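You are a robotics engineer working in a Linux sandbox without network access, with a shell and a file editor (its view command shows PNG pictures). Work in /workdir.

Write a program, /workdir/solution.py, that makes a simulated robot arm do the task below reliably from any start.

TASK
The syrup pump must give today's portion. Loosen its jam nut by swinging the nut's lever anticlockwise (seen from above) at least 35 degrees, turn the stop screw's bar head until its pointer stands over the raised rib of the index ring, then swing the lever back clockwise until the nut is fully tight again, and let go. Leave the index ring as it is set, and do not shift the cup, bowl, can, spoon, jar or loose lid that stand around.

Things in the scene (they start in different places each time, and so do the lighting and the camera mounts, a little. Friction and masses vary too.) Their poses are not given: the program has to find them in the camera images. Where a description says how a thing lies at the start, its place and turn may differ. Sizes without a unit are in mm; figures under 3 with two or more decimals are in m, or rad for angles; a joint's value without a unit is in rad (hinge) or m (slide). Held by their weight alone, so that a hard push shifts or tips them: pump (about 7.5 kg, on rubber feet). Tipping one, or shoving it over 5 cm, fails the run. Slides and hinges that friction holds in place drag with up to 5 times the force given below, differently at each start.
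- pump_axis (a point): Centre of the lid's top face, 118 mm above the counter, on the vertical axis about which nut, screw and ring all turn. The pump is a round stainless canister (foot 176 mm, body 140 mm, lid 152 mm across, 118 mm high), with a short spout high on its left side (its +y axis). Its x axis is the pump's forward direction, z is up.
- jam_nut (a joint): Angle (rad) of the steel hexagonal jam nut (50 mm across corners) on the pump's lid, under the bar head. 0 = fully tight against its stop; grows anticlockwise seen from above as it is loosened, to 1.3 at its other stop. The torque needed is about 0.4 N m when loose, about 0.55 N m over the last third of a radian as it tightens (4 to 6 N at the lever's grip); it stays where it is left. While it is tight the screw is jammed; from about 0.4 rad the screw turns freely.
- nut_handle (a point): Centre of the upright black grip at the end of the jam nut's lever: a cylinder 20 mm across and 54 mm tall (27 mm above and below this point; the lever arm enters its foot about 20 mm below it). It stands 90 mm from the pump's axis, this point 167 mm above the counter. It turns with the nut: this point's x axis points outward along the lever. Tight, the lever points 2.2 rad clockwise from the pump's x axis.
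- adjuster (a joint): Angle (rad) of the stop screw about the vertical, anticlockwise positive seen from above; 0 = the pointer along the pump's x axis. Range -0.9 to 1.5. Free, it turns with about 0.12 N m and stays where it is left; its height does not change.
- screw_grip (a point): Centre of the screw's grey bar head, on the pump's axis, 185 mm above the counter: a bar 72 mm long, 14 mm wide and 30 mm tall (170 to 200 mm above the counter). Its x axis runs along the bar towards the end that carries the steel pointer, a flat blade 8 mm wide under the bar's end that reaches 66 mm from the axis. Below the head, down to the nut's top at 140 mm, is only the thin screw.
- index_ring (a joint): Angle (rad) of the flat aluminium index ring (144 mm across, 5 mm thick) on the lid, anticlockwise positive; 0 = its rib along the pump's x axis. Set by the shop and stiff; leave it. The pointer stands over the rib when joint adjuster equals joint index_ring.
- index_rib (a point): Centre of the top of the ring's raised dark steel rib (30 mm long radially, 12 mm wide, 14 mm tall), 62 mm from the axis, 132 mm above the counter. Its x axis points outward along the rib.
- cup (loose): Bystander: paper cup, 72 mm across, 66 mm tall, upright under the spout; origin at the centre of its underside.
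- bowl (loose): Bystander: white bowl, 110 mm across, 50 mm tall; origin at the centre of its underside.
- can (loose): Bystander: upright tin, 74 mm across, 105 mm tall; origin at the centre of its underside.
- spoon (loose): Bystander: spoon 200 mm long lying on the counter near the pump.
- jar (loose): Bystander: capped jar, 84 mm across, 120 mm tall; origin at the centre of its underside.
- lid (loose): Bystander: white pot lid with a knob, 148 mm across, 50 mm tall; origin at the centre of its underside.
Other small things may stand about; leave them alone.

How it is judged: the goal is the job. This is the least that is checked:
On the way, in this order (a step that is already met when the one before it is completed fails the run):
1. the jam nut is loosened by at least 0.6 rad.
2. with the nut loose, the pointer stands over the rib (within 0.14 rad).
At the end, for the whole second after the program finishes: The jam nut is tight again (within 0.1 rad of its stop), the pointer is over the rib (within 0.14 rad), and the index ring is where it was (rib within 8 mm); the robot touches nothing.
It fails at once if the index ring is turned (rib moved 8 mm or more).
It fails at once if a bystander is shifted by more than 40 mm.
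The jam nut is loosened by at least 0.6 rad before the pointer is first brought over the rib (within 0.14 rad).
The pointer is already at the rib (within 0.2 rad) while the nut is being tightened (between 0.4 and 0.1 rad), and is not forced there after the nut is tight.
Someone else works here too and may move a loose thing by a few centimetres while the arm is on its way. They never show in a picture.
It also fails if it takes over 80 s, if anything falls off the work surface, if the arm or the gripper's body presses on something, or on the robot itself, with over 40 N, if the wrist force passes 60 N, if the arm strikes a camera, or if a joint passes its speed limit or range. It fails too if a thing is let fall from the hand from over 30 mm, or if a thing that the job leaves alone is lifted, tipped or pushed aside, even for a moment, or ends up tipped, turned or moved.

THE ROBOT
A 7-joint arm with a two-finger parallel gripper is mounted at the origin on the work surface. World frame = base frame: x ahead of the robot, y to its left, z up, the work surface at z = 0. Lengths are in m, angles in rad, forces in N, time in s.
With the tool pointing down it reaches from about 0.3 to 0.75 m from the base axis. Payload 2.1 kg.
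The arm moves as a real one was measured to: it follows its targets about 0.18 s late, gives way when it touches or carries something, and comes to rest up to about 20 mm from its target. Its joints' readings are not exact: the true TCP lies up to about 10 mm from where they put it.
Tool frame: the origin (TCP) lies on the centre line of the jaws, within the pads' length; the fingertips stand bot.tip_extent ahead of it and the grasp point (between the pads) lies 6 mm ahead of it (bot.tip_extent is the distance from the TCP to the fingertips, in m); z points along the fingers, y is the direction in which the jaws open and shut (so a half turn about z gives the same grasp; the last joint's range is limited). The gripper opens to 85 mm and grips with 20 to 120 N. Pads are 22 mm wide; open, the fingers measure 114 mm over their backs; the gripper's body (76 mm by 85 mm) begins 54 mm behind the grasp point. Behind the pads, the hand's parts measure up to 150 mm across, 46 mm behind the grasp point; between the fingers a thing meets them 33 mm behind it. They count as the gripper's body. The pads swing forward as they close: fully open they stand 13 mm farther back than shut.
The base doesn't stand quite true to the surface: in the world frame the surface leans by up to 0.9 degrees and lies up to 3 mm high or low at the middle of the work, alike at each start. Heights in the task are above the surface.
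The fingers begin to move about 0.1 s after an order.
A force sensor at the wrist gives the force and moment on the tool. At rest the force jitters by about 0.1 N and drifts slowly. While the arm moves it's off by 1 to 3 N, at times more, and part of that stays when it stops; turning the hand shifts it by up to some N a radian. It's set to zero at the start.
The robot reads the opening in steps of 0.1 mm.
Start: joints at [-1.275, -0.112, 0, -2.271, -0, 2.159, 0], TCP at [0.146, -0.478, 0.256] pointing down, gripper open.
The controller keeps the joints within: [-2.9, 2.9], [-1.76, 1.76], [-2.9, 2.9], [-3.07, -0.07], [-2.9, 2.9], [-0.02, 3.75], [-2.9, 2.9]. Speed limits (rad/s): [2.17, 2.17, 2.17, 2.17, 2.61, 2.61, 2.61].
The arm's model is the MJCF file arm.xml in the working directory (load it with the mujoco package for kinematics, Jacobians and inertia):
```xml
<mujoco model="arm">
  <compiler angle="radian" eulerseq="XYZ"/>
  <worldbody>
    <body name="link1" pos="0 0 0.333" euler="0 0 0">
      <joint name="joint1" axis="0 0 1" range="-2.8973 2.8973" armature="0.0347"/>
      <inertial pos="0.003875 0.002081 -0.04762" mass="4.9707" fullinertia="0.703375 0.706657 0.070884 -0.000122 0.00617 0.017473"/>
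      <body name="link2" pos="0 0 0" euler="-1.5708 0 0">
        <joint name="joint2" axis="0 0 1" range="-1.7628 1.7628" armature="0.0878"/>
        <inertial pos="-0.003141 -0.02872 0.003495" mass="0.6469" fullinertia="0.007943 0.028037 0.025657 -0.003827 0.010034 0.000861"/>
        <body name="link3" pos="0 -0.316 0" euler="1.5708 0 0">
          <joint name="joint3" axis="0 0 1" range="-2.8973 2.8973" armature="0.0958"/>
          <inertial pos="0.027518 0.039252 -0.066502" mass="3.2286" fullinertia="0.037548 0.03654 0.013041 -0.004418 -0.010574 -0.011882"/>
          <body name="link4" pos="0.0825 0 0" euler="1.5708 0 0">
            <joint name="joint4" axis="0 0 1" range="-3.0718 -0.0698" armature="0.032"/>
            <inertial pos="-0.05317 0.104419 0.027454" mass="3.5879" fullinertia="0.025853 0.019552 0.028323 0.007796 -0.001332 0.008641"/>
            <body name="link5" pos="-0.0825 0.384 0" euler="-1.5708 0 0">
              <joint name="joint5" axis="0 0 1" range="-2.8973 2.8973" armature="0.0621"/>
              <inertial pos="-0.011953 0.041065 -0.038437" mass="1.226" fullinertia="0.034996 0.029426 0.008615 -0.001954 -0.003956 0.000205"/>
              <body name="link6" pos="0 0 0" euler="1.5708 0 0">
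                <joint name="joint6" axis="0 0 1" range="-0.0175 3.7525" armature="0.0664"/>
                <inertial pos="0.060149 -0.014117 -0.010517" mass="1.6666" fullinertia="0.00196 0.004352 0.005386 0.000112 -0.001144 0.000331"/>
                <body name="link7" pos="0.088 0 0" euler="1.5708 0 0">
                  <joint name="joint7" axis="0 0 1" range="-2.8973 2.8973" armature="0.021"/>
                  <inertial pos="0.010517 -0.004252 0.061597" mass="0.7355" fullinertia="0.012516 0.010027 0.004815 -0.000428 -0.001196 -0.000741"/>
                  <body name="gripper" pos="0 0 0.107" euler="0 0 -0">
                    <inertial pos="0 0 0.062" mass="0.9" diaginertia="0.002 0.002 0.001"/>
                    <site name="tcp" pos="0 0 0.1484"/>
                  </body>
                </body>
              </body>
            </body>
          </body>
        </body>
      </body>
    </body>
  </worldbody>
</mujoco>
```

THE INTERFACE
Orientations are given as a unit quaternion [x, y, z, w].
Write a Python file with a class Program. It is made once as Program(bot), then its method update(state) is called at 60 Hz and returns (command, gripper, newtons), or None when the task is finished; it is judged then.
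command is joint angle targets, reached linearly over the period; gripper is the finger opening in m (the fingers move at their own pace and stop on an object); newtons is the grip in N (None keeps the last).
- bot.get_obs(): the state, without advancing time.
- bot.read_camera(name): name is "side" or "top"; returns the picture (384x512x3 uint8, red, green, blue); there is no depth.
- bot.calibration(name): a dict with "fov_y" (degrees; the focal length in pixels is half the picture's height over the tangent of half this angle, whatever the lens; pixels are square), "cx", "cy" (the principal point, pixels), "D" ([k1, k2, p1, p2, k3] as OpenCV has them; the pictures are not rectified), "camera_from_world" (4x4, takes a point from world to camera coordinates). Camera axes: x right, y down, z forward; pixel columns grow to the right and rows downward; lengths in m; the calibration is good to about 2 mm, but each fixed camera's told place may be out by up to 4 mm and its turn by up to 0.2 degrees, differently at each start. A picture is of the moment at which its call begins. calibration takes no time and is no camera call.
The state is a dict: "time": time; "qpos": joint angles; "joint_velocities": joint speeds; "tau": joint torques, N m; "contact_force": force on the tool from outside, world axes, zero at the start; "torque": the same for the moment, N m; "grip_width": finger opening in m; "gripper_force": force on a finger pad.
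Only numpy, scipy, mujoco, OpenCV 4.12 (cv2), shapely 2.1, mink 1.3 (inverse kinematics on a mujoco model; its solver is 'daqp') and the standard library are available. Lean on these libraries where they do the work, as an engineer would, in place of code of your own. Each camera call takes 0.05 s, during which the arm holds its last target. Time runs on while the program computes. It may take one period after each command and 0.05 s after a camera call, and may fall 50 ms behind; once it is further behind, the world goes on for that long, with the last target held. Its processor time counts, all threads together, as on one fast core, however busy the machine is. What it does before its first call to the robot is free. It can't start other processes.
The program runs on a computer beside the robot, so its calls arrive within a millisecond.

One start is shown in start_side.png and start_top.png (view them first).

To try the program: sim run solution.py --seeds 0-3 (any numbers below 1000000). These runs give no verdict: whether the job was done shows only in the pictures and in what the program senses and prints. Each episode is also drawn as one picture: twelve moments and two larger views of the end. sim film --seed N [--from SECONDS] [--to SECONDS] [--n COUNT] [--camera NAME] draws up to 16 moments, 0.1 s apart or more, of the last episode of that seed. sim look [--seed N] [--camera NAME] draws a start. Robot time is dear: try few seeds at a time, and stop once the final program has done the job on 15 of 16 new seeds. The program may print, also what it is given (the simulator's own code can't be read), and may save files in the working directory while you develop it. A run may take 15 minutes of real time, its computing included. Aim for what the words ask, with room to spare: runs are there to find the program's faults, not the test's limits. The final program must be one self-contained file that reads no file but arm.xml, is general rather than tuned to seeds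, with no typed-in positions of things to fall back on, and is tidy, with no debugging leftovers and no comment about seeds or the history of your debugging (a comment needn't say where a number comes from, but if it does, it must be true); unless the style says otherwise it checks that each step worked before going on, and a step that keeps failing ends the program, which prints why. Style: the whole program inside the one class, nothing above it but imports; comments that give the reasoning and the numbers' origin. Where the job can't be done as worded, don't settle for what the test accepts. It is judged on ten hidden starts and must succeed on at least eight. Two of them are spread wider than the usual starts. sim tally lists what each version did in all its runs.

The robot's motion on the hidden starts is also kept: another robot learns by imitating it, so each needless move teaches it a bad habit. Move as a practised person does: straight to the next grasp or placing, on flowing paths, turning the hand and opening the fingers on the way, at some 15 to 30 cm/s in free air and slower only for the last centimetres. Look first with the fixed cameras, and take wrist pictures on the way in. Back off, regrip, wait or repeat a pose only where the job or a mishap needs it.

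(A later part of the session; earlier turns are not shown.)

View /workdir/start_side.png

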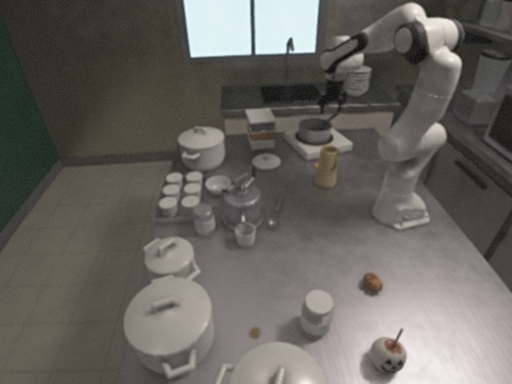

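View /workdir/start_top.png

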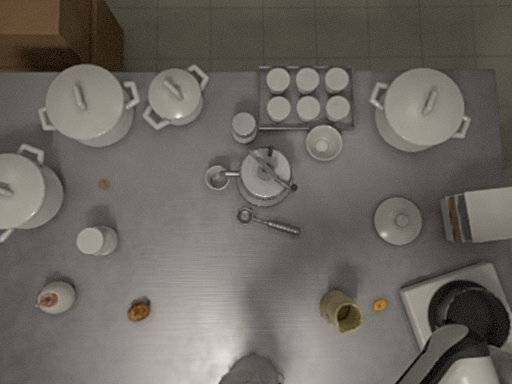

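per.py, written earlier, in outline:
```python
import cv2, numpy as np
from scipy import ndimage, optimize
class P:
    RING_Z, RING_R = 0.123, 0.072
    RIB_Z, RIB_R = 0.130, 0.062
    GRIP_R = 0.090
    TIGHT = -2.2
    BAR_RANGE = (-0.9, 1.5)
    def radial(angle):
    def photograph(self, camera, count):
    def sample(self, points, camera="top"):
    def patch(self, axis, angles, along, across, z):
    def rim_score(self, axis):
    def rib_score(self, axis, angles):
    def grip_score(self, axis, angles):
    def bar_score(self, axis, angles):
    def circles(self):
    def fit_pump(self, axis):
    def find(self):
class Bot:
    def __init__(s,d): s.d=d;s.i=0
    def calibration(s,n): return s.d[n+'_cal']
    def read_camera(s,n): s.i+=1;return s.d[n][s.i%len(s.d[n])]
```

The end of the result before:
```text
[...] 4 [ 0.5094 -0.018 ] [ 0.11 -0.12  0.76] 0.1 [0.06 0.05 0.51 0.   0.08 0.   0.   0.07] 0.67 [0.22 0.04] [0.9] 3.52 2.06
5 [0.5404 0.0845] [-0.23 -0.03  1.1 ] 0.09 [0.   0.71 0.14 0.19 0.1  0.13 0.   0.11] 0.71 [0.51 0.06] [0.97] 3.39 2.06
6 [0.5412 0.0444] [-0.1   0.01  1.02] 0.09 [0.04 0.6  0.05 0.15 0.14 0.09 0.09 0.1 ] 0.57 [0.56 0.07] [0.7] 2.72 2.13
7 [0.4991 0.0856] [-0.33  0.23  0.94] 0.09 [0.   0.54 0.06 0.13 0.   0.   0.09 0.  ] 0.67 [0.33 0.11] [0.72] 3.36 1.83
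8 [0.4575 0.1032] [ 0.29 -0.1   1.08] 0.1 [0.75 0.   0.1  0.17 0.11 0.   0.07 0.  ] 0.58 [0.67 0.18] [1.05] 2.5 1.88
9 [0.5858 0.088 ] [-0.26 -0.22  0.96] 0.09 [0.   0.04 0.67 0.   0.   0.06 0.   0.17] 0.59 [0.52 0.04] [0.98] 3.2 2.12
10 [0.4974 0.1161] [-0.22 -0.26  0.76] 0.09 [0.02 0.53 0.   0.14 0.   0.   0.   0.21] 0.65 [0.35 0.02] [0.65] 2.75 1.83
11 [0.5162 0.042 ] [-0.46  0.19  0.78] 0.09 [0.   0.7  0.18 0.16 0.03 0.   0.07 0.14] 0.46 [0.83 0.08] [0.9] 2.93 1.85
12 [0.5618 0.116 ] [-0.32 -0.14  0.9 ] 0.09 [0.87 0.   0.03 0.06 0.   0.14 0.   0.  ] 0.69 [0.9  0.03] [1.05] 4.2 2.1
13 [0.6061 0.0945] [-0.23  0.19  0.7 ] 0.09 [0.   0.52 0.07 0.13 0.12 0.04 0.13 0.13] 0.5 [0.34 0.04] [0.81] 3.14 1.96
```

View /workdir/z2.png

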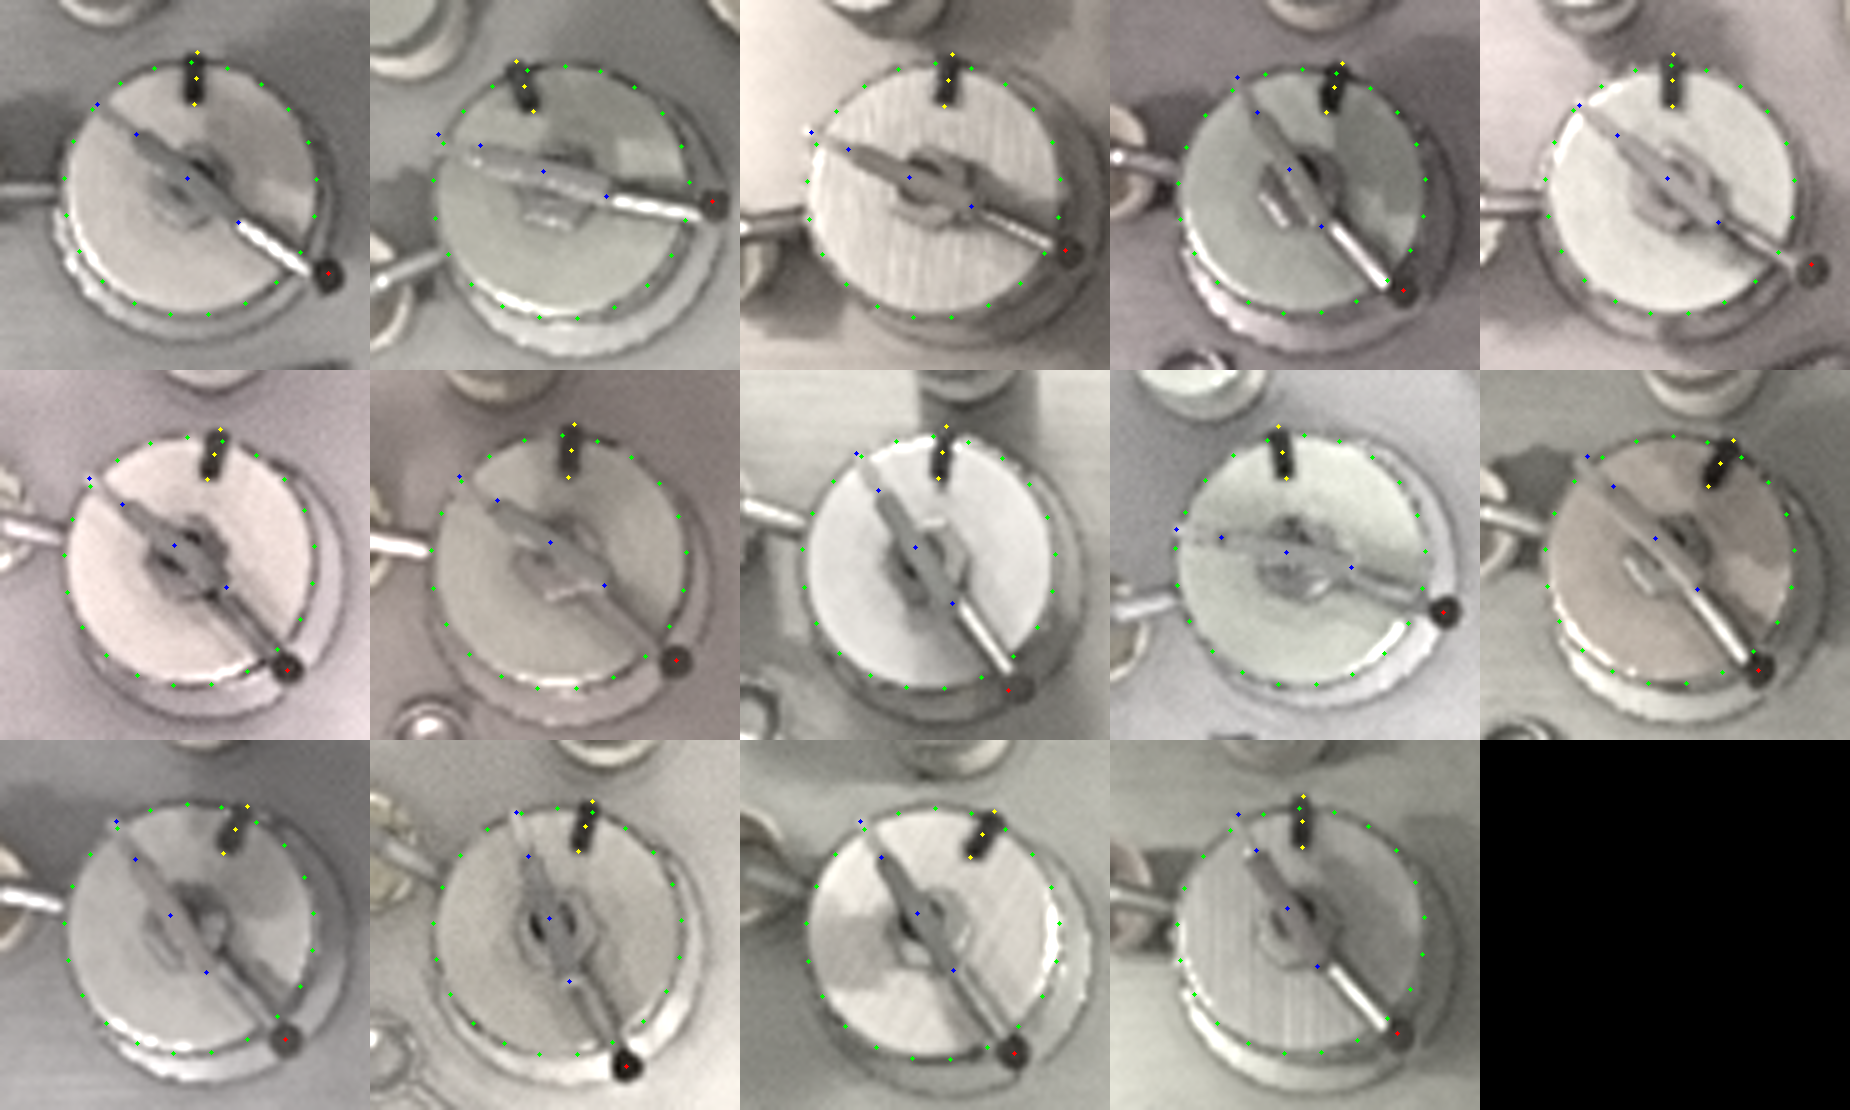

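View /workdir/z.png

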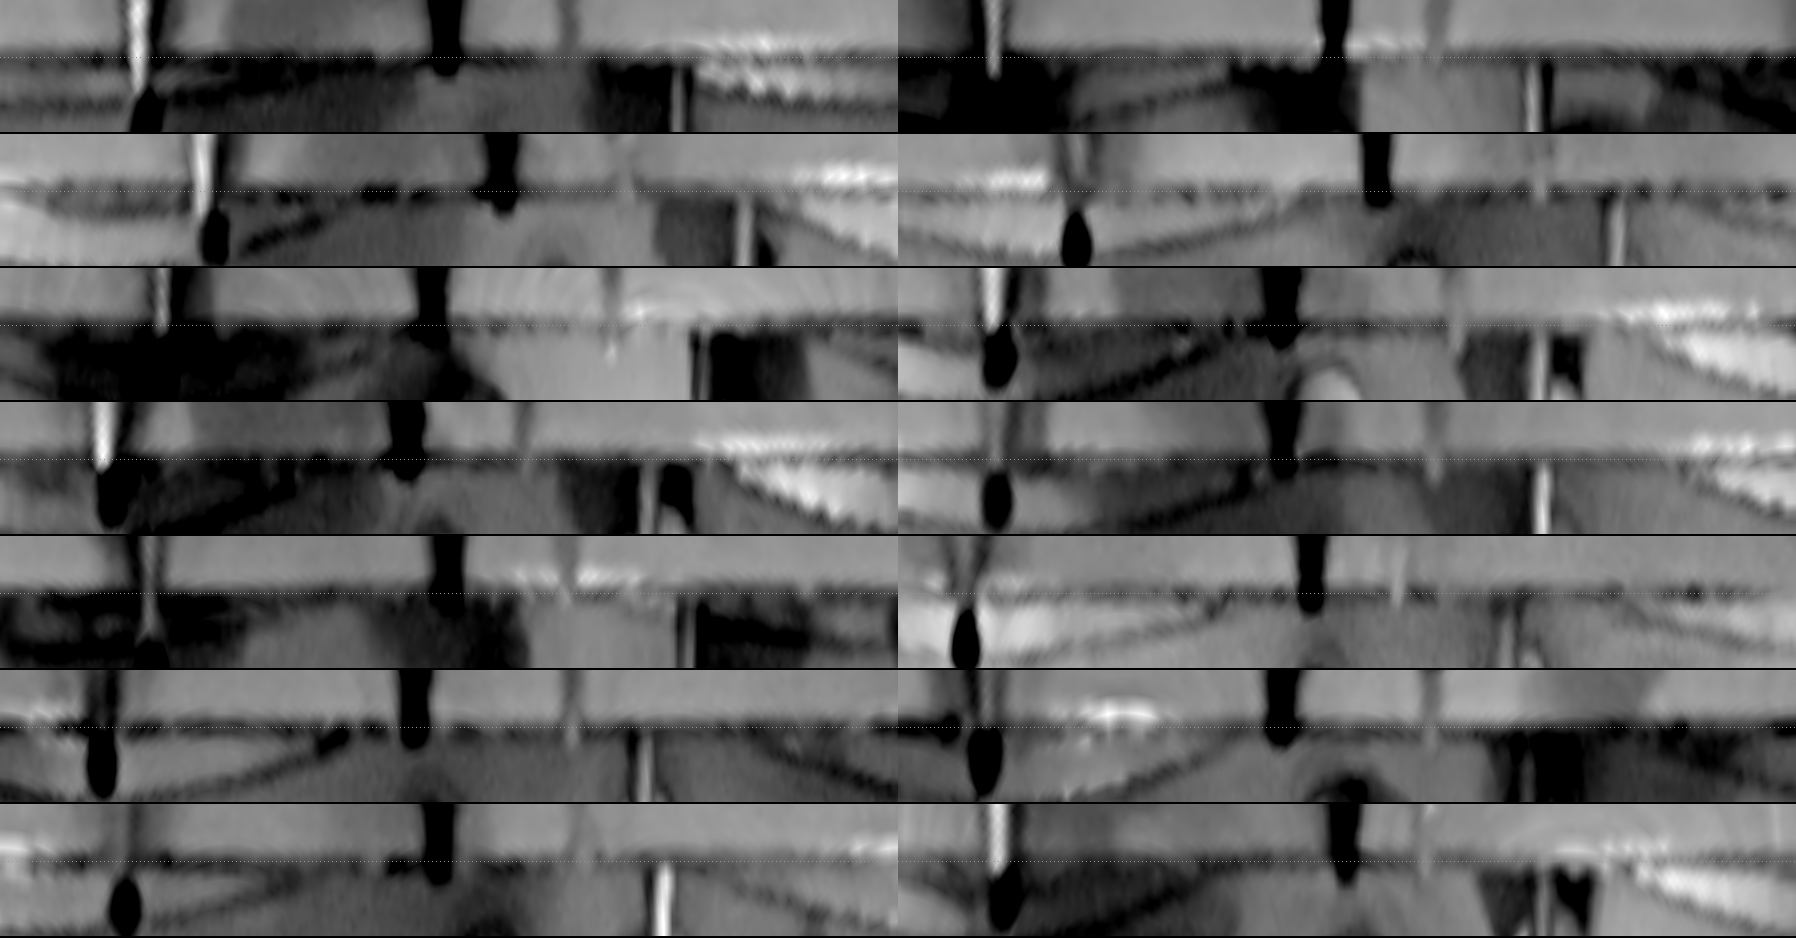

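```bash
cd /workdir; cat > head.txt <<'E'
from collections import deque

import cv2
import mink
import mujoco
import numpy as np
from scipy import interpolate, ndimage, optimize
from scipy.spatial.transform import Rotation


class Program:
    """Loosen the pump's jam nut, set the pointer over the rib, tighten the nut again.

    The pump is found in the fixed cameras' pictures before the arm hides it. The rest is done by
    feel: jaws shut on the freed bar square it to the hand, so the hand's yaw is the pointer's angle.

    A hand pose is [x, y, z, yaw, lean]: the grasp point, the heading of the tool's x axis, and how
    far the fingers lean from straight down towards that heading. Each step is a generator that
    yields one command per control period.
    """

    class Failure(Exception):
        """A step did not work; the message says why."""

    # From the task's description.
    DT = 1 / 60
    LAG = 0.18
    GRASP_AHEAD = 0.006
    RING_Z, RING_R = 0.123, 0.072
    RIB_Z, RIB_R = 0.130, 0.062     # 2 mm below the rib's top, as its sides show too
    GRIP_R, GRIP_WIDTH = 0.090, 0.020
    BAR_WIDTH = 0.014
    TIGHT = -2.2
    BAR_RANGE = (-0.9, 1.5)

    SWING = 0.85
    LEAN = 0.45
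    GRIP_Z = 0.177
    BAR_Z = 0.187
    CLEAR_Z = 0.245
    OPEN = 0.060

    def __init__(self, bot):
        self.bot = bot
        model = mujoco.MjModel.from_xml_path("arm.xml")
        self.sensed, self.ik = mink.Configuration(model), mink.Configuration(model)
        self.hand_task = mink.FrameTask("tcp", "site", position_cost=1.0, orientation_cost=0.5)
        self.posture_task = mink.PostureTask(model, cost=0.005)
        speeds = {f"joint{i + 1}": 1.7 if i < 4 else 2.1 for i in range(7)}
        self.limits = [mink.ConfigurationLimit(model, min_distance_from_limits=0.05),
                       mink.VelocityLimit(model, speeds)]
        self.pictures = {}
        self.force, self.force_zero = np.zeros(3), np.zeros(3)
        self.sense(bot.get_obs())
        self.ik.update(self.state["qpos"])
        self.pose = np.r_[self.position, self.heading(0.0), 0.0]
        self.recent = deque([self.pose], maxlen=round(self.LAG / self.DT))
        self.trim = np.zeros(6)
        self.opening, self.newtons = 0.085, 40.0
        self.steps = self.job()

    def update(self, state):
        self.sense(state)
        try:
            return next(self.steps, None)
        except self.Failure as failure:
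            print(f"Stopped: {failure}")
            return None

    # ---------------------------------------------------------------- seeing

E
cat > tail.txt <<'E'

    def look(self):
        """Find the pump's axis and the world angles of its lever, rib and pointer."""
        for _ in range(3):
            self.photograph("top", 3)
            self.photograph("side", 1)
            quality, axis, lever, rib = max(map(self.fit_pump, self.circles()), key=lambda fit: fit[0])
            if quality > 0.33:
                break
        else:
            raise self.Failure("the pump was not found in the pictures")
        forward = lever - self.TIGHT
        rib = self.nearest(rib, forward)
        angles = forward + np.arange(*self.BAR_RANGE, 0.02)
        angles = angles[np.abs(angles - rib) > 0.4]
        self.axis, self.lever, self.rib = np.r_[axis, 0.0], lever, rib
        self.bar = angles[self.bar_score(axis, angles).argmax()]

    # ---------------------------------------------------------------- moving

    @staticmethod
    def nearest(angle, near, period=2 * np.pi):
        return angle + period * np.round((near - angle) / period)

    @staticmethod
    def ease(share):
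        share = np.clip(share, 0, 1)
        return share ** 3 * (10 - 15 * share + 6 * share ** 2)

    @staticmethod
    def attitude(pose):
        return Rotation.from_euler("ZYX", [pose[3], -pose[4], np.pi])

    def heading(self, near):
        jaws = self.rotation[:, 1]
        return self.nearest(np.arctan2(jaws[1], jaws[0]) + np.pi / 2, near)

    def sense(self, state):
        self.state = state
        self.sensed.update(state["qpos"])
        tcp = self.sensed.get_transform_frame_to_world("tcp", "site")
        self.rotation = tcp.rotation().as_matrix()
        self.position = tcp.translation() + self.GRASP_AHEAD * self.rotation[:, 2]
        self.force += 0.4 * (state["contact_force"] - self.force_zero - self.force)

    def tare(self):
        self.force_zero = self.force_zero + self.force
        self.force = np.zeros(3)

    def command(self, pose, holding=False, drive=None):
        self.pose = pose
        self.recent.append(pose)
        due = self.recent[0]
        slip = due[:3] - self.position
        twist = (self.attitude(due) * Rotation.from_matrix(self.rotation).inv()).as_rotvec()
        if holding:
            driven = np.zeros((3, 3)) if drive is None else np.outer(drive, drive)
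            load = self.force - driven @ self.force
            load = load * max(0.0, 1 - 2.0 / (np.linalg.norm(load) + 1e-9))
            self.trim[:3] += self.DT * (3.0 * driven @ slip + 0.004 * load)
            self.trim[5] += self.DT * 3.0 * twist[2]
        else:
            self.trim += self.DT * 3.0 * np.r_[slip, twist]
        self.trim = np.clip(self.trim, -np.repeat([0.06, 0.25], 3), np.repeat([0.06, 0.25], 3))
        rotation = (Rotation.from_rotvec(self.trim[3:]) * self.attitude(pose)).as_matrix()
        tcp = pose[:3] + self.trim[:3] - self.GRASP_AHEAD * rotation[:, 2]
        self.hand_task.set_target(mink.SE3.from_rotation_and_translation(mink.SO3.from_matrix(rotation), tcp))
        self.posture_task.set_target(self.ik.q * [1, 1, 0.95, 1, 1, 1, 1])
        velocity = mink.solve_ik(self.ik, [self.hand_task, self.posture_task], self.DT, "daqp",
                                 damping=1e-6, limits=self.limits)
        self.ik.integrate_inplace(velocity, self.DT)
        return self.ik.q, self.opening, self.newtons

    def anchor(self):
        shift = self.position - self.pose[:3]
        self.trim[:3] -= shift
        self.pose = self.pose + np.r_[shift, 0, 0]
        self.recent.extend([self.pose] * self.recent.maxlen)

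    def clock(self, duration):
        count = int(np.ceil(duration / self.DT))
        return np.arange(1, count + 1) / count

    def travel(self, via, goal, duration):
        curve = interpolate.BPoly(np.array([self.pose, *via, goal])[:, None], [0, 1])
        for share in self.clock(duration):
            yield self.command(curve(self.ease(share)))

    def settle(self):
        for share in self.clock(1.0):
            if share > 0.15 and np.linalg.norm(self.position - self.pose[:3]) < 0.003:
                break
            yield self.command(self.pose)

    def grasp(self, newtons):
        self.tare()
        self.opening, self.newtons = 0.0, newtons
        widths = deque(maxlen=6)
        for share in self.clock(2.0):
            yield self.command(self.pose, holding=True)
            widths.append(self.state["grip_width"])
            if share > 0.15 and np.ptp(widths) < 0.0003 and (np.linalg.norm(self.force) < 5 or share > 0.6):
                break
        self.anchor()

    def release(self):
        for _ in self.clock(0.8):
            if np.linalg.norm(self.force) < 4:
                break
            yield self.command(self.pose, holding=True)
        self.anchor()
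        self.opening = self.OPEN
        for _ in self.clock(1.0):
            if self.state["grip_width"] > 0.030:
                break
            yield self.command(self.pose, holding=True)

    def job(self):
        self.look()
        up = np.array([0, 0, 1.0, 0, 0])
        bearing = np.arctan2(self.axis[1], self.axis[0])
        yaw = self.nearest(self.lever, bearing - self.SWING / 2 + 0.3, np.pi)
        outward = self.radial(self.lever)
        lean = -self.LEAN * np.cos(yaw - self.lever)
        goal = np.r_[self.axis + self.GRIP_R * outward + [0, 0, self.GRIP_Z], yaw, lean]
        self.opening = self.OPEN
        self.phase = 'reach'
        above = goal + 0.09 * up + np.r_[0.04 * outward, 0, 0]
        yield from self.travel([above + 0.02 * up], goal, 2.8)
        yield from self.settle()
        self.phase = 'grasp'
        yield from self.grasp(60)
        self.phase = 'loosen'
        tight = self.pose.copy()

        def arc(angle):
            return tight + np.r_[self.GRIP_R * (self.radial(self.lever + angle) - outward), angle, 0]

        def tangent(angle):
            return self.radial(self.lever + angle + np.pi / 2)

        for share in self.clock(1.4):
            angle = self.SWING * self.ease(share)
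            yield self.command(arc(angle), True, tangent(angle))
        for _ in self.clock(0.2):
            yield self.command(arc(angle), True, tangent(angle))
        self.phase = 'release'
        yield from self.release()
        loose = self.pose.copy()
        self.phase = 'tobar'
        byaw = self.nearest(self.bar, yaw + self.SWING / 2, np.pi)
        goal = np.r_[self.axis + [0, 0, self.BAR_Z], byaw, 0]
        yield from self.travel([self.pose + 0.09 * up, goal + 0.08 * up], goal, 1.5)
        yield from self.settle()
        self.phase = 'grasp2'
        yield from self.grasp(80)
        self.phase = 'turn'
        start = self.pose.copy()
        for share in self.clock(1.2):
            yield self.command(start + np.r_[0, 0, 0, (self.rib - self.bar) * self.ease(share), 0], True)
        for _ in self.clock(0.5):
            yield self.command(self.pose, True)
        self.phase = 'release2'
        yield from self.release()
        self.phase = 'tolever'
        yield from self.travel([self.pose + 0.08 * up, loose + 0.09 * up], loose, 2.0)
        yield from self.settle()
        self.phase = 'grasp3'
        yield from self.grasp(60)
        self.phase = 'tighten'
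        shift = self.pose - arc(self.SWING)
        for share in self.clock(1.8):
            angle = self.SWING - (self.SWING + 0.07) * self.ease(share)
            yield self.command(arc(angle) + shift, True, tangent(angle))
        for _ in self.clock(0.4):
            yield self.command(self.pose, True, tangent(angle))
        self.phase = 'release3'
        yield from self.release()
        self.phase = 'leave'
        goal = self.pose + 0.08 * up + np.r_[0.04 * outward, 0, 0]
        yield from self.travel([], goal, 0.8)
        yield from self.settle()
E
python - <<'E'
s=open('per.py').read()
open('solution.py','w').write(open('head.txt').read()+s[s.index('#<<')+4:s.index('#>>')]+open('tail.txt').read())
E
cat > wrap.txt <<'E'

import pickle, os, time
_P=Program
class Program(_P):
    def __init__(s,bot):
        s.log=[];s.phase='';s.raw=[];s.done=False
        super().__init__(bot)
    def photograph(s,c,n):
        super().photograph(c,n); s.raw.append((c,s.state['time'],s.pictures[c].astype(np.float32)))
    def update(s,st):
        t=time.process_time(); r=super().update(st)
        g=s.steps;names=[]
        while g is not None and hasattr(g,'gi_code'): names.append(g.gi_code.co_name); g=g.gi_yieldfrom
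        s.log.append(dict(t=st['time'],ph=s.phase or '/'.join(names[1:]),pose=s.pose.copy(),p=s.position.copy(),R=s.rotation.copy(),yaw=s.heading(s.pose[3]),trim=s.trim.copy(),f=s.force.copy(),raw=st['contact_force'].copy(),m=st['torque'].copy(),w=st['grip_width'],gf=st['gripper_force'],q=st['qpos'].copy(),qd=st['joint_velocities'].copy(),qc=s.ik.q.copy(),cpu=time.process_time()-t))
        if r is None:
            os.makedirs('logs',exist_ok=True);k=len(os.listdir('logs'))
            d=dict(log=s.log,pics=s.raw,est={n:getattr(s,n,None) for n in('axis','lever','rib','bar')})
            for n in('top','side'): d[n]=[s.bot.read_camera(n) for _ in range(3)];d[n+'_cal']=s.bot.calibration(n)
            pickle.dump(d,open(f'logs/{k}.pkl','wb'));print('log',k,d['est'])
        return r
E
cat > plot.py <<'E'
import pickle,sys,numpy as np
d=pickle.load(open(f'logs/{sys.argv[1]}.pkl','rb'));L=d['log'];n=int(sys.argv[2]);e=d['est']
np.set_printoptions(precision=1,suppress=True,linewidth=200,floatmode='fixed')
for i,l in enumerate(L):
    if len(sys.argv)>3 and not float(sys.argv[3])<=l['t']<=float(sys.argv[4]): continue
    if i%n==0 or l['ph']!=L[i-1]['ph']:
        due=L[max(0,i-10)]['pose'];R=l['R'];y=l['yaw'];H=np.array([[np.cos(y),np.sin(y),0],[-np.sin(y),np.cos(y),0],[0,0,1]])
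        r=l['p']-e['axis']
        print(f"{l['t']:5.2f} {l['ph'][-16:]:16} r{np.hypot(*r[:2])*1e3:4.0f} a{np.arctan2(r[1],r[0])-e['lever']:6.3f} z{r[2]*1e3:4.0f} yaw{y:6.3f} ey{due[3]-y:6.3f} e",H@(due[:3]-l['p'])*1e3,'tr',H@l['trim'][:3]*1e3,f"{l['trim'][5]:.2f} f",H@l['f'],f"mz{l['m'][2]:5.2f} w{l['w']*1e3:4.1f} {l['gf']:.0f}")
print('cpu',np.mean([l['cpu'] for l in L[1:]]),np.max([l['cpu'] for l in L[1:]]))
E
cat solution.py wrap.txt > dev.py; sim run dev.py --seeds 0; python plot.py 0 8
```

```text
seed 0: stopped at 7.60 s: the force at the wrist passed 60 N (7.6 s, 0.2 s of it while the program computed)
  peaks (forces smoothed over 0.04 s; joint_speed as a share of its limit): {'wrist_N': 60.06, 'joint_speed': 0.83}
seed 0 drawn, picture: /workdir/pics/film_15_0.png
1 run
Traceback (most recent call last):
  File "/workdir/plot.py", line 2, in <module>
    d=pickle.load(open(f'logs/{sys.argv[1]}.pkl','rb'));L=d['log'];n=int(sys.argv[2]);e=d['est']
                  ~~~~^^^^^^^^^^^^^^^^^^^^^^^^^^^^^^^^
FileNotFoundError: [Errno 2] No such file or directory: 'logs/0.pkl'
```

View /workdir/pics/film_15_0.png

```bash
cd /workdir; sim film --seed 0 --from 3 --to 7.6 --n 16
```

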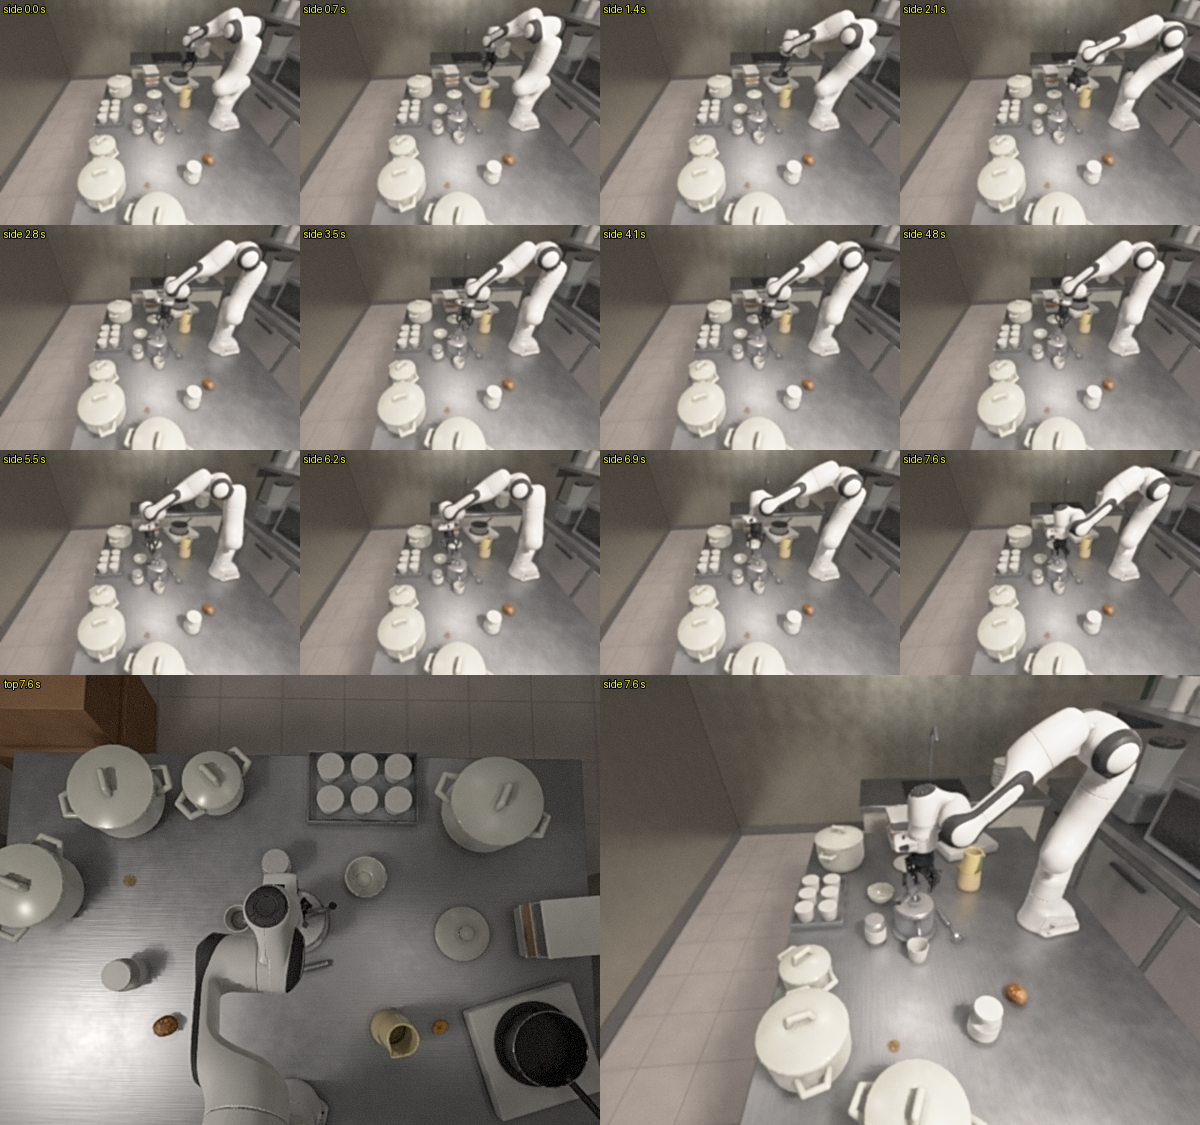

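```text
picture: /workdir/pics/part_0_0.png
```

View /workdir/pics/part_0_0.png

```bash
cd /workdir; cat > fake.py <<'E'
import pickle,sys,numpy as np,importlib
from per import Bot
import solution
class B(Bot):
    q=np.array([-1.275,-.112,0,-2.271,0,2.159,0]);w=.085;t=0
    def get_obs(s): return dict(time=s.t,qpos=s.q.copy(),joint_velocities=s.q*0,contact_force=np.zeros(3),torque=np.zeros(3),grip_width=s.w,gripper_force=0.)
b=B(pickle.load(open(f'data/g{sys.argv[1]}.pkl','rb')));p=solution.Program(b);H=[b.q]*11;i=0
np.set_printoptions(precision=3,suppress=True,linewidth=200)
while (r:=p.update(b.get_obs())) is not None:
    H.append(r[0]);v=(H[-1]-H[-2])*60;b.q=H[-10];b.w=max(.02,b.w+np.clip(r[1]-b.w,-.002,.002));b.t+=1/60;i+=1
    if i%12==0: print(f'{b.t:.1f}',p.phase,p.pose,b.q,p.trim,abs(v).max().round(2))
E
python fake.py 0
```

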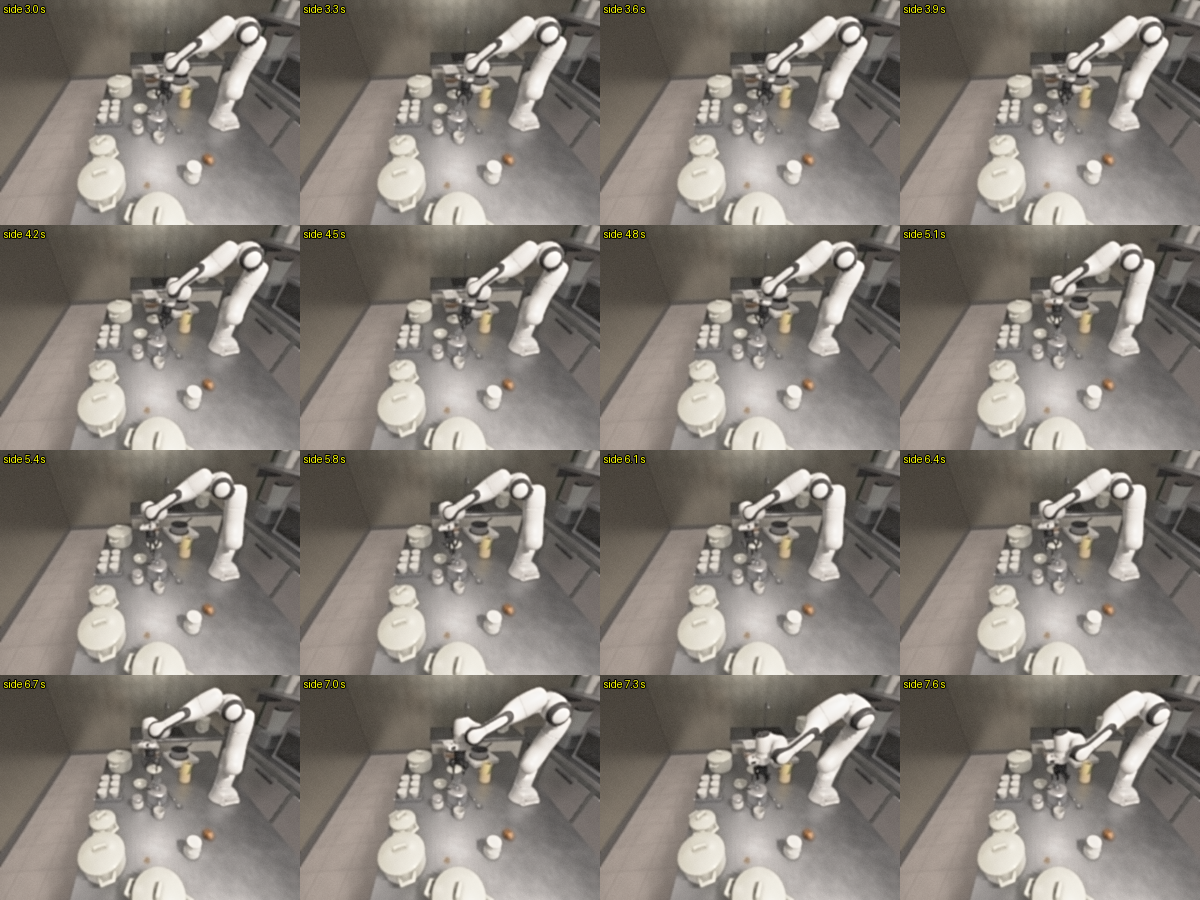

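```text
0.2 reach [ 0.147 -0.476  0.251 -1.26   0.003] [-1.275 -0.112  0.    -2.271 -0.     2.159 -0.   ] [-0.  0. -0. -0.  0.  0.] 0.14
0.4 reach [ 0.158 -0.461  0.252 -1.171  0.021] [-1.269 -0.126  0.003 -2.287  0.001  2.166 -0.02 ] [-0.  0.  0. -0.  0.  0.] 0.49
0.6 reach [ 0.181 -0.429  0.255 -0.971  0.06 ] [-1.243 -0.183  0.013 -2.35   0.006  2.195 -0.102] [-0.  0.  0.  0. -0.  0.] 0.94
0.8 reach [ 0.216 -0.379  0.258 -0.667  0.121] [-1.179 -0.289  0.023 -2.462  0.032  2.244 -0.271] [-0.  0.  0.  0. -0.  0.] 1.32
1.0 reach [ 0.26  -0.318  0.26  -0.296  0.194] [-1.06  -0.421  0.018 -2.591  0.092  2.291 -0.521] [-0.  0.  0.  0. -0.  0.] 1.48
1.2 reach [ 0.305 -0.254  0.257  0.085  0.27 ] [-0.892 -0.53  -0.009 -2.691  0.181  2.318 -0.812] [-0.  0.  0.  0.  0.  0.] 1.42
1.4 reach [ 0.347 -0.196  0.25   0.424  0.338] [-0.708 -0.567 -0.042 -2.737  0.284  2.326 -1.1  ] [-0.  0.  0.  0.  0.  0.] 1.24
1.6 reach [ 0.38  -0.149  0.238  0.683  0.389] [-0.548 -0.526 -0.066 -2.73   0.39   2.329 -1.357] [-0.  0.  0.  0.  0.  0.] 0.96
1.8 reach [ 0.403 -0.116  0.222  0.853  0.423] [-0.435 -0.443 -0.072 -2.698  0.486  2.331 -1.561] [-0.  0.  0.  0.  0.  0.] 0.63
2.0 reach [ 0.417 -0.096  0.206  0.943  0.441] [-0.372 -0.358 -0.061 -2.666  0.561  2.341 -1.702] [-0.  0.  0.  0.  0.  0.] 0.36
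2.2 reach [ 0.424 -0.085  0.192  0.979  0.448] [-0.342 -0.293 -0.044 -2.649  0.616  2.363 -1.785] [-0.  0.  0.  0.  0.  0.] 0.19
2.4 reach [ 0.427 -0.081  0.182  0.989  0.45 ] [-0.33  -0.25  -0.03  -2.644  0.654  2.389 -1.829] [ 0.  0.  0.  0. -0.  0.] 0.1
2.6 reach [ 0.428 -0.079  0.178  0.99   0.45 ] [-0.326 -0.226 -0.02  -2.644  0.677  2.409 -1.849] [ 0. -0.  0.  0. -0.  0.] 0.03
2.8 reach [ 0.428 -0.079  0.177  0.99   0.45 ] [-0.327 -0.218 -0.014 -2.645  0.686  2.417 -1.856] [ 0. -0. -0.  0. -0.  0.] 0.02
3.0 grasp [ 0.428 -0.079  0.177  0.99   0.45 ] [-0.33  -0.217 -0.011 -2.645  0.687  2.417 -1.857] [ 0. -0. -0.  0. -0. -0.] 0.01
3.2 grasp [ 0.428 -0.079  0.177  0.99   0.45 ] [-0.333 -0.217 -0.008 -2.645  0.688  2.417 -1.857] [ 0. -0. -0.  0. -0. -0.] 0.01
3.4 loosen [ 0.428 -0.079  0.177  0.99   0.45 ] [-0.335 -0.217 -0.006 -2.645  0.689  2.417 -1.858] [-0. -0.  0.  0. -0. -0.] 0.01
3.6 loosen [ 0.43  -0.081  0.177  1.02   0.45 ] [-0.336 -0.216 -0.005 -2.644  0.688  2.416 -1.859] [ 0. -0.  0.  0. -0.  0.] 0.26
3.8 loosen [ 0.44  -0.086  0.177  1.14   0.45 ] [-0.34  -0.192 -0.011 -2.613  0.672  2.387 -1.897] [ 0. -0.  0.  0. -0.  0.] 0.58
4.0 loosen [ 0.457 -0.092  0.177  1.34   0.45 ] [-0.347 -0.12  -0.023 -2.522  0.623  2.307 -2.001] [ 0. -0.  0.  0. -0.  0.] 0.74
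4.2 loosen [ 0.477 -0.094  0.177  1.563  0.45 ] [-0.354 -0.014 -0.024 -2.383  0.552  2.193 -2.14 ] [ 0. -0.  0.  0. -0.  0.] 0.71
4.4 loosen [ 0.493 -0.093  0.177  1.741  0.45 ] [-0.355  0.089 -0.011 -2.238  0.477  2.085 -2.269] [ 0. -0.  0.  0. -0.  0.] 0.46
4.6 loosen [ 0.5   -0.091  0.177  1.828  0.45 ] [-0.349  0.16   0.003 -2.134  0.423  2.011 -2.356] [ 0. -0.  0.  0. -0.  0.] 0.14
4.8 loosen [ 0.501 -0.091  0.177  1.84   0.45 ] [-0.344  0.188  0.007 -2.093  0.401  1.983 -2.39 ] [ 0. -0.  0.  0. -0.  0.] 0.01
5.0 release [ 0.501 -0.091  0.177  1.84   0.45 ] [-0.342  0.19   0.006 -2.09   0.399  1.981 -2.392] [-0. -0. -0.  0. -0.  0.] 0.01
5.2 tobar [ 0.501 -0.091  0.179  1.84   0.45 ] [-0.34   0.19   0.004 -2.09   0.4    1.981 -2.393] [-0. -0. -0.  0. -0. -0.] 0.08
5.4 tobar [ 0.501 -0.089  0.198  1.819  0.44 ] [-0.339  0.181  0.003 -2.087  0.398  1.971 -2.388] [-0. -0.  0.  0. -0. -0.] 0.39
5.6 tobar [ 0.497 -0.076  0.229  1.675  0.374] [-0.332  0.125  0.002 -2.098  0.392  1.955 -2.329] [ 0.  0.  0. -0.  0.  0.] 1.52
5.8 tobar [ 0.49  -0.047  0.246  1.354  0.225] [-0.298 -0.019  0.019 -2.205  0.368  2.046 -2.08 ] [ 0.  0.  0. -0.  0.  0.] 2.1
6.0 tobar [ 0.482 -0.019  0.233  1.033  0.076] [-0.519 -0.178  0.332 -2.364  0.322  2.199 -1.661] [ 0.001  0.001  0.    -0.003  0.003 -0.003] 2.1
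6.2 tobar [ 0.478 -0.006  0.206  0.889  0.01 ] [-0.75  -0.237  0.672 -2.412  0.262  2.24  -1.241] [ 0.006  0.007  0.    -0.015  0.012 -0.015] 1.16
6.4 tobar [ 0.478 -0.004  0.189  0.869  0.   ] [-0.761 -0.11   0.767 -2.373  0.084  2.282 -0.915] [ 0.006  0.005 -0.001 -0.012  0.009 -0.011] 0.94
6.6 tobar [ 0.478 -0.004  0.187  0.868  0.   ] [-0.574 -0.081  0.576 -2.399  0.048  2.323 -0.892] [ 0.002  0.002 -0.    -0.003  0.002 -0.003] 0.7
6.8 grasp2 [ 0.478 -0.004  0.187  0.868  0.   ] [-0.432 -0.088  0.426 -2.416  0.048  2.333 -0.907] [ 0.     0.    -0.    -0.001  0.001 -0.   ] 0.5
7.0 grasp2 [ 0.478 -0.004  0.187  0.868  0.   ] [-0.326 -0.087  0.319 -2.419  0.037  2.335 -0.903] [ 0.     0.    -0.    -0.001  0.001  0.   ] 0.37
7.2 turn [ 0.478 -0.004  0.187  0.867  0.   ] [-0.247 -0.085  0.239 -2.419  0.027  2.335 -0.896] [ 0.     0.     0.    -0.001  0.001  0.   ] 0.28
7.4 turn [ 0.478 -0.004  0.187  0.799  0.   ] [-0.187 -0.084  0.179 -2.419  0.02   2.335 -0.883] [ 0.     0.     0.    -0.001  0.001  0.   ] 0.67
7.6 turn [ 0.478 -0.004  0.187  0.597  0.   ] [-0.146 -0.084  0.138 -2.419  0.015  2.335 -0.778] [ 0.     0.     0.    -0.001  0.001 -0.   ] 1.28
7.8 turn [ 0.478 -0.004  0.187  0.319  0.   ] [-0.12  -0.083  0.112 -2.419  0.012  2.335 -0.546] [ 0.     0.     0.    -0.001  0.001 -0.   ] 1.4
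8.0 turn [ 0.478 -0.004  0.187  0.081  0.   ] [-0.102 -0.083  0.095 -2.419  0.01   2.335 -0.266] [ 0.     0.     0.    -0.001  0.001 -0.   ] 0.95
8.2 turn [ 0.478 -0.004  0.187 -0.031  0.   ] [-0.086 -0.083  0.079 -2.419  0.008  2.335 -0.053] [ 0.     0.     0.    -0.001  0.001 -0.   ] 0.25
8.4 turn [ 0.478 -0.004  0.187 -0.042  0.   ] [-0.069 -0.083  0.062 -2.419  0.006  2.335  0.027] [ 0.     0.     0.    -0.001  0.001 -0.   ] 0.07
8.6 turn [ 0.478 -0.004  0.187 -0.042  0.   ] [-0.054 -0.083  0.046 -2.419  0.004  2.335  0.031] [ 0.     0.     0.    -0.001  0.001 -0.   ] 0.05
8.8 turn [ 0.478 -0.004  0.187 -0.042  0.   ] [-0.042 -0.083  0.035 -2.419  0.003  2.335  0.032] [ 0.     0.     0.    -0.001  0.001  0.   ] 0.04
9.0 tolever [ 0.478 -0.004  0.187 -0.042  0.   ] [-0.033 -0.083  0.026 -2.419  0.002  2.335  0.033] [ 0.     0.     0.    -0.001  0.     0.   ] 0.03
9.2 tolever [ 0.478 -0.004  0.192 -0.039  0.001] [-0.027 -0.084  0.019 -2.418  0.002  2.334  0.033] [ 0.  0.  0. -0.  0.  0.] 0.11
9.4 tolever [ 0.479 -0.006  0.207  0.006  0.011] [-0.022 -0.098  0.014 -2.412  0.002  2.316  0.025] [ 0. -0.  0. -0.  0.  0.] 0.51
9.6 tolever [ 0.481 -0.015  0.228  0.196  0.057] [-0.018 -0.133  0.003 -2.406  0.002  2.291 -0.052] [ 0. -0.  0.  0. -0.  0.] 1.72
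9.8 tolever [ 0.486 -0.033  0.243  0.598  0.153] [-0.008 -0.187 -0.039 -2.421  0.023  2.306 -0.338] [0. 0. 0. 0. 0. 0.] 2.1
10.0 tolever [ 0.492 -0.057  0.244  1.117  0.277] [ 0.298 -0.269 -0.372 -2.462 -0.006  2.346 -0.758] [ 0.001 -0.003 -0.001  0.006  0.     0.006] 2.1
10.2 tolever [ 0.498 -0.077  0.228  1.55   0.381] [ 0.609 -0.449 -0.712 -2.503 -0.1    2.273 -1.178] [ 0.013 -0.021 -0.009  0.041  0.004  0.04 ] 2.1
10.4 tolever [ 0.501 -0.088  0.204  1.774  0.434] [ 0.868 -0.578 -1.052 -2.421 -0.174  2.093 -1.598] [ 0.045 -0.048 -0.03   0.085  0.018  0.083] 2.1
10.6 tolever [ 0.501 -0.09   0.185  1.835  0.449] [ 1.103 -0.499 -1.392 -2.284 -0.093  2.019 -2.018] [ 0.06  -0.06  -0.054  0.102  0.044  0.09 ] 1.72
10.8 tolever [ 0.501 -0.091  0.177  1.84   0.45 ] [ 1.393 -0.601 -1.732 -2.17  -0.189  1.998 -2.087] [ 0.06  -0.052 -0.06   0.084  0.077  0.062] 1.7
11.0 tolever [ 0.501 -0.091  0.177  1.84   0.45 ] [ 1.733 -0.941 -1.938 -1.854 -0.45   1.879 -1.897] [ 0.058 -0.025 -0.044  0.044  0.075  0.037] 1.47
11.2 tolever [ 0.501 -0.091  0.177  1.84   0.45 ] [ 1.771 -1.054 -1.835 -1.778 -0.579  1.792 -1.744] [ 0.027 -0.006 -0.014  0.012  0.032  0.013] 0.94
11.4 tolever [ 0.501 -0.091  0.177  1.84   0.45 ] [ 1.589 -1.196 -1.618 -1.957 -0.766  1.752 -1.564] [ 0.005  0.    -0.001 -0.     0.005  0.001] 0.73
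11.6 tolever [ 0.501 -0.091  0.177  1.84   0.45 ] [ 1.523 -1.342 -1.513 -2.028 -0.893  1.675 -1.464] [-0.001  0.001  0.001 -0.001 -0.002 -0.001] 0.73
11.8 grasp3 [ 0.501 -0.091  0.177  1.84   0.45 ] [ 1.526 -1.488 -1.449 -2.029 -1.     1.574 -1.4  ] [-0.001  0.001  0.001 -0.001 -0.002 -0.001] 0.76
12.0 grasp3 [ 0.501 -0.091  0.177  1.84   0.45 ] [ 1.553 -1.638 -1.381 -2.016 -1.105  1.457 -1.346] [-0.001  0.001  0.001 -0.001 -0.002 -0.   ] 0.0
12.2 tighten [ 0.5   -0.09   0.178  1.832  0.45 ] [ 1.57  -1.713 -1.344 -2.01  -1.155  1.397 -1.323] [-0.     0.     0.    -0.001 -0.002  0.   ] 0.1
12.4 tighten [ 0.495 -0.091  0.178  1.777  0.45 ] [ 1.559 -1.713 -1.346 -2.02  -1.155  1.405 -1.309] [-0.     0.     0.    -0.001 -0.002  0.   ] 0.37
12.6 tighten [ 0.484 -0.093  0.178  1.659  0.45 ] [ 1.514 -1.713 -1.354 -2.067 -1.156  1.441 -1.247] [-0.     0.     0.    -0.001 -0.002  0.   ] 0.65
12.8 tighten [ 0.469 -0.093  0.178  1.491  0.45 ] [ 1.428 -1.713 -1.369 -2.157 -1.164  1.508 -1.128] [-0.     0.     0.    -0.001 -0.002 -0.   ] 0.87
13.0 tighten [ 0.452 -0.09   0.178  1.301  0.45 ] [ 1.318 -1.713 -1.387 -2.277 -1.188  1.593 -0.963] [ 0.     0.     0.    -0.001 -0.002 -0.   ] 0.94
13.2 tighten [ 0.438 -0.084  0.178  1.126  0.45 ] [ 1.207 -1.713 -1.405 -2.403 -1.229  1.676 -0.777] [ 0.     0.     0.    -0.001 -0.002 -0.   ] 0.84
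13.4 tighten [ 0.428 -0.079  0.178  0.998  0.45 ] [ 1.12  -1.713 -1.417 -2.51  -1.279  1.739 -0.602] [ 0.     0.     0.    -0.001 -0.002 -0.   ] 0.56
13.6 tighten [ 0.423 -0.075  0.178  0.933  0.45 ] [ 1.067 -1.713 -1.424 -2.58  -1.32   1.775 -0.477] [ 0.     0.     0.    -0.001 -0.002 -0.   ] 0.21
13.8 tighten [ 0.422 -0.075  0.178  0.92   0.45 ] [ 1.046 -1.713 -1.427 -2.61  -1.339  1.788 -0.42 ] [ 0.     0.     0.    -0.001 -0.002 -0.   ] 0.0
14.0 tighten [ 0.422 -0.075  0.178  0.92   0.45 ] [ 1.044 -1.713 -1.427 -2.614 -1.342  1.79  -0.412] [ 0.     0.     0.    -0.001 -0.002 -0.   ] 0.0
14.2 tighten [ 0.422 -0.075  0.178  0.92   0.45 ] [ 1.044 -1.713 -1.427 -2.614 -1.342  1.79  -0.412] [ 0.     0.     0.    -0.001 -0.002 -0.   ] 0.0
14.4 leave [ 0.421 -0.075  0.18   0.92   0.45 ] [ 1.044 -1.713 -1.427 -2.614 -1.342  1.79  -0.412] [ 0.     0.    -0.    -0.001 -0.001 -0.   ] 0.09
14.6 leave [ 0.416 -0.084  0.2    0.92   0.45 ] [ 1.041 -1.713 -1.415 -2.612 -1.33   1.783 -0.415] [ 0.  0. -0. -0. -0. -0.] 0.47
14.8 leave [ 0.406 -0.099  0.236  0.92   0.45 ] [ 1.027 -1.713 -1.336 -2.597 -1.255  1.738 -0.432] [ 0. -0. -0.  0.  0. -0.] 0.48
15.0 leave [ 0.4   -0.107  0.257  0.92   0.45 ] [ 1.019 -1.713 -1.236 -2.565 -1.165  1.675 -0.45 ] [ 0. -0. -0.  0.  0. -0.] 0.11
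15.2 leave [ 0.4   -0.108  0.258  0.92   0.45 ] [ 1.019 -1.713 -1.196 -2.548 -1.131  1.648 -0.457] [ 0. -0. -0.  0.  0. -0.] 0.0
```

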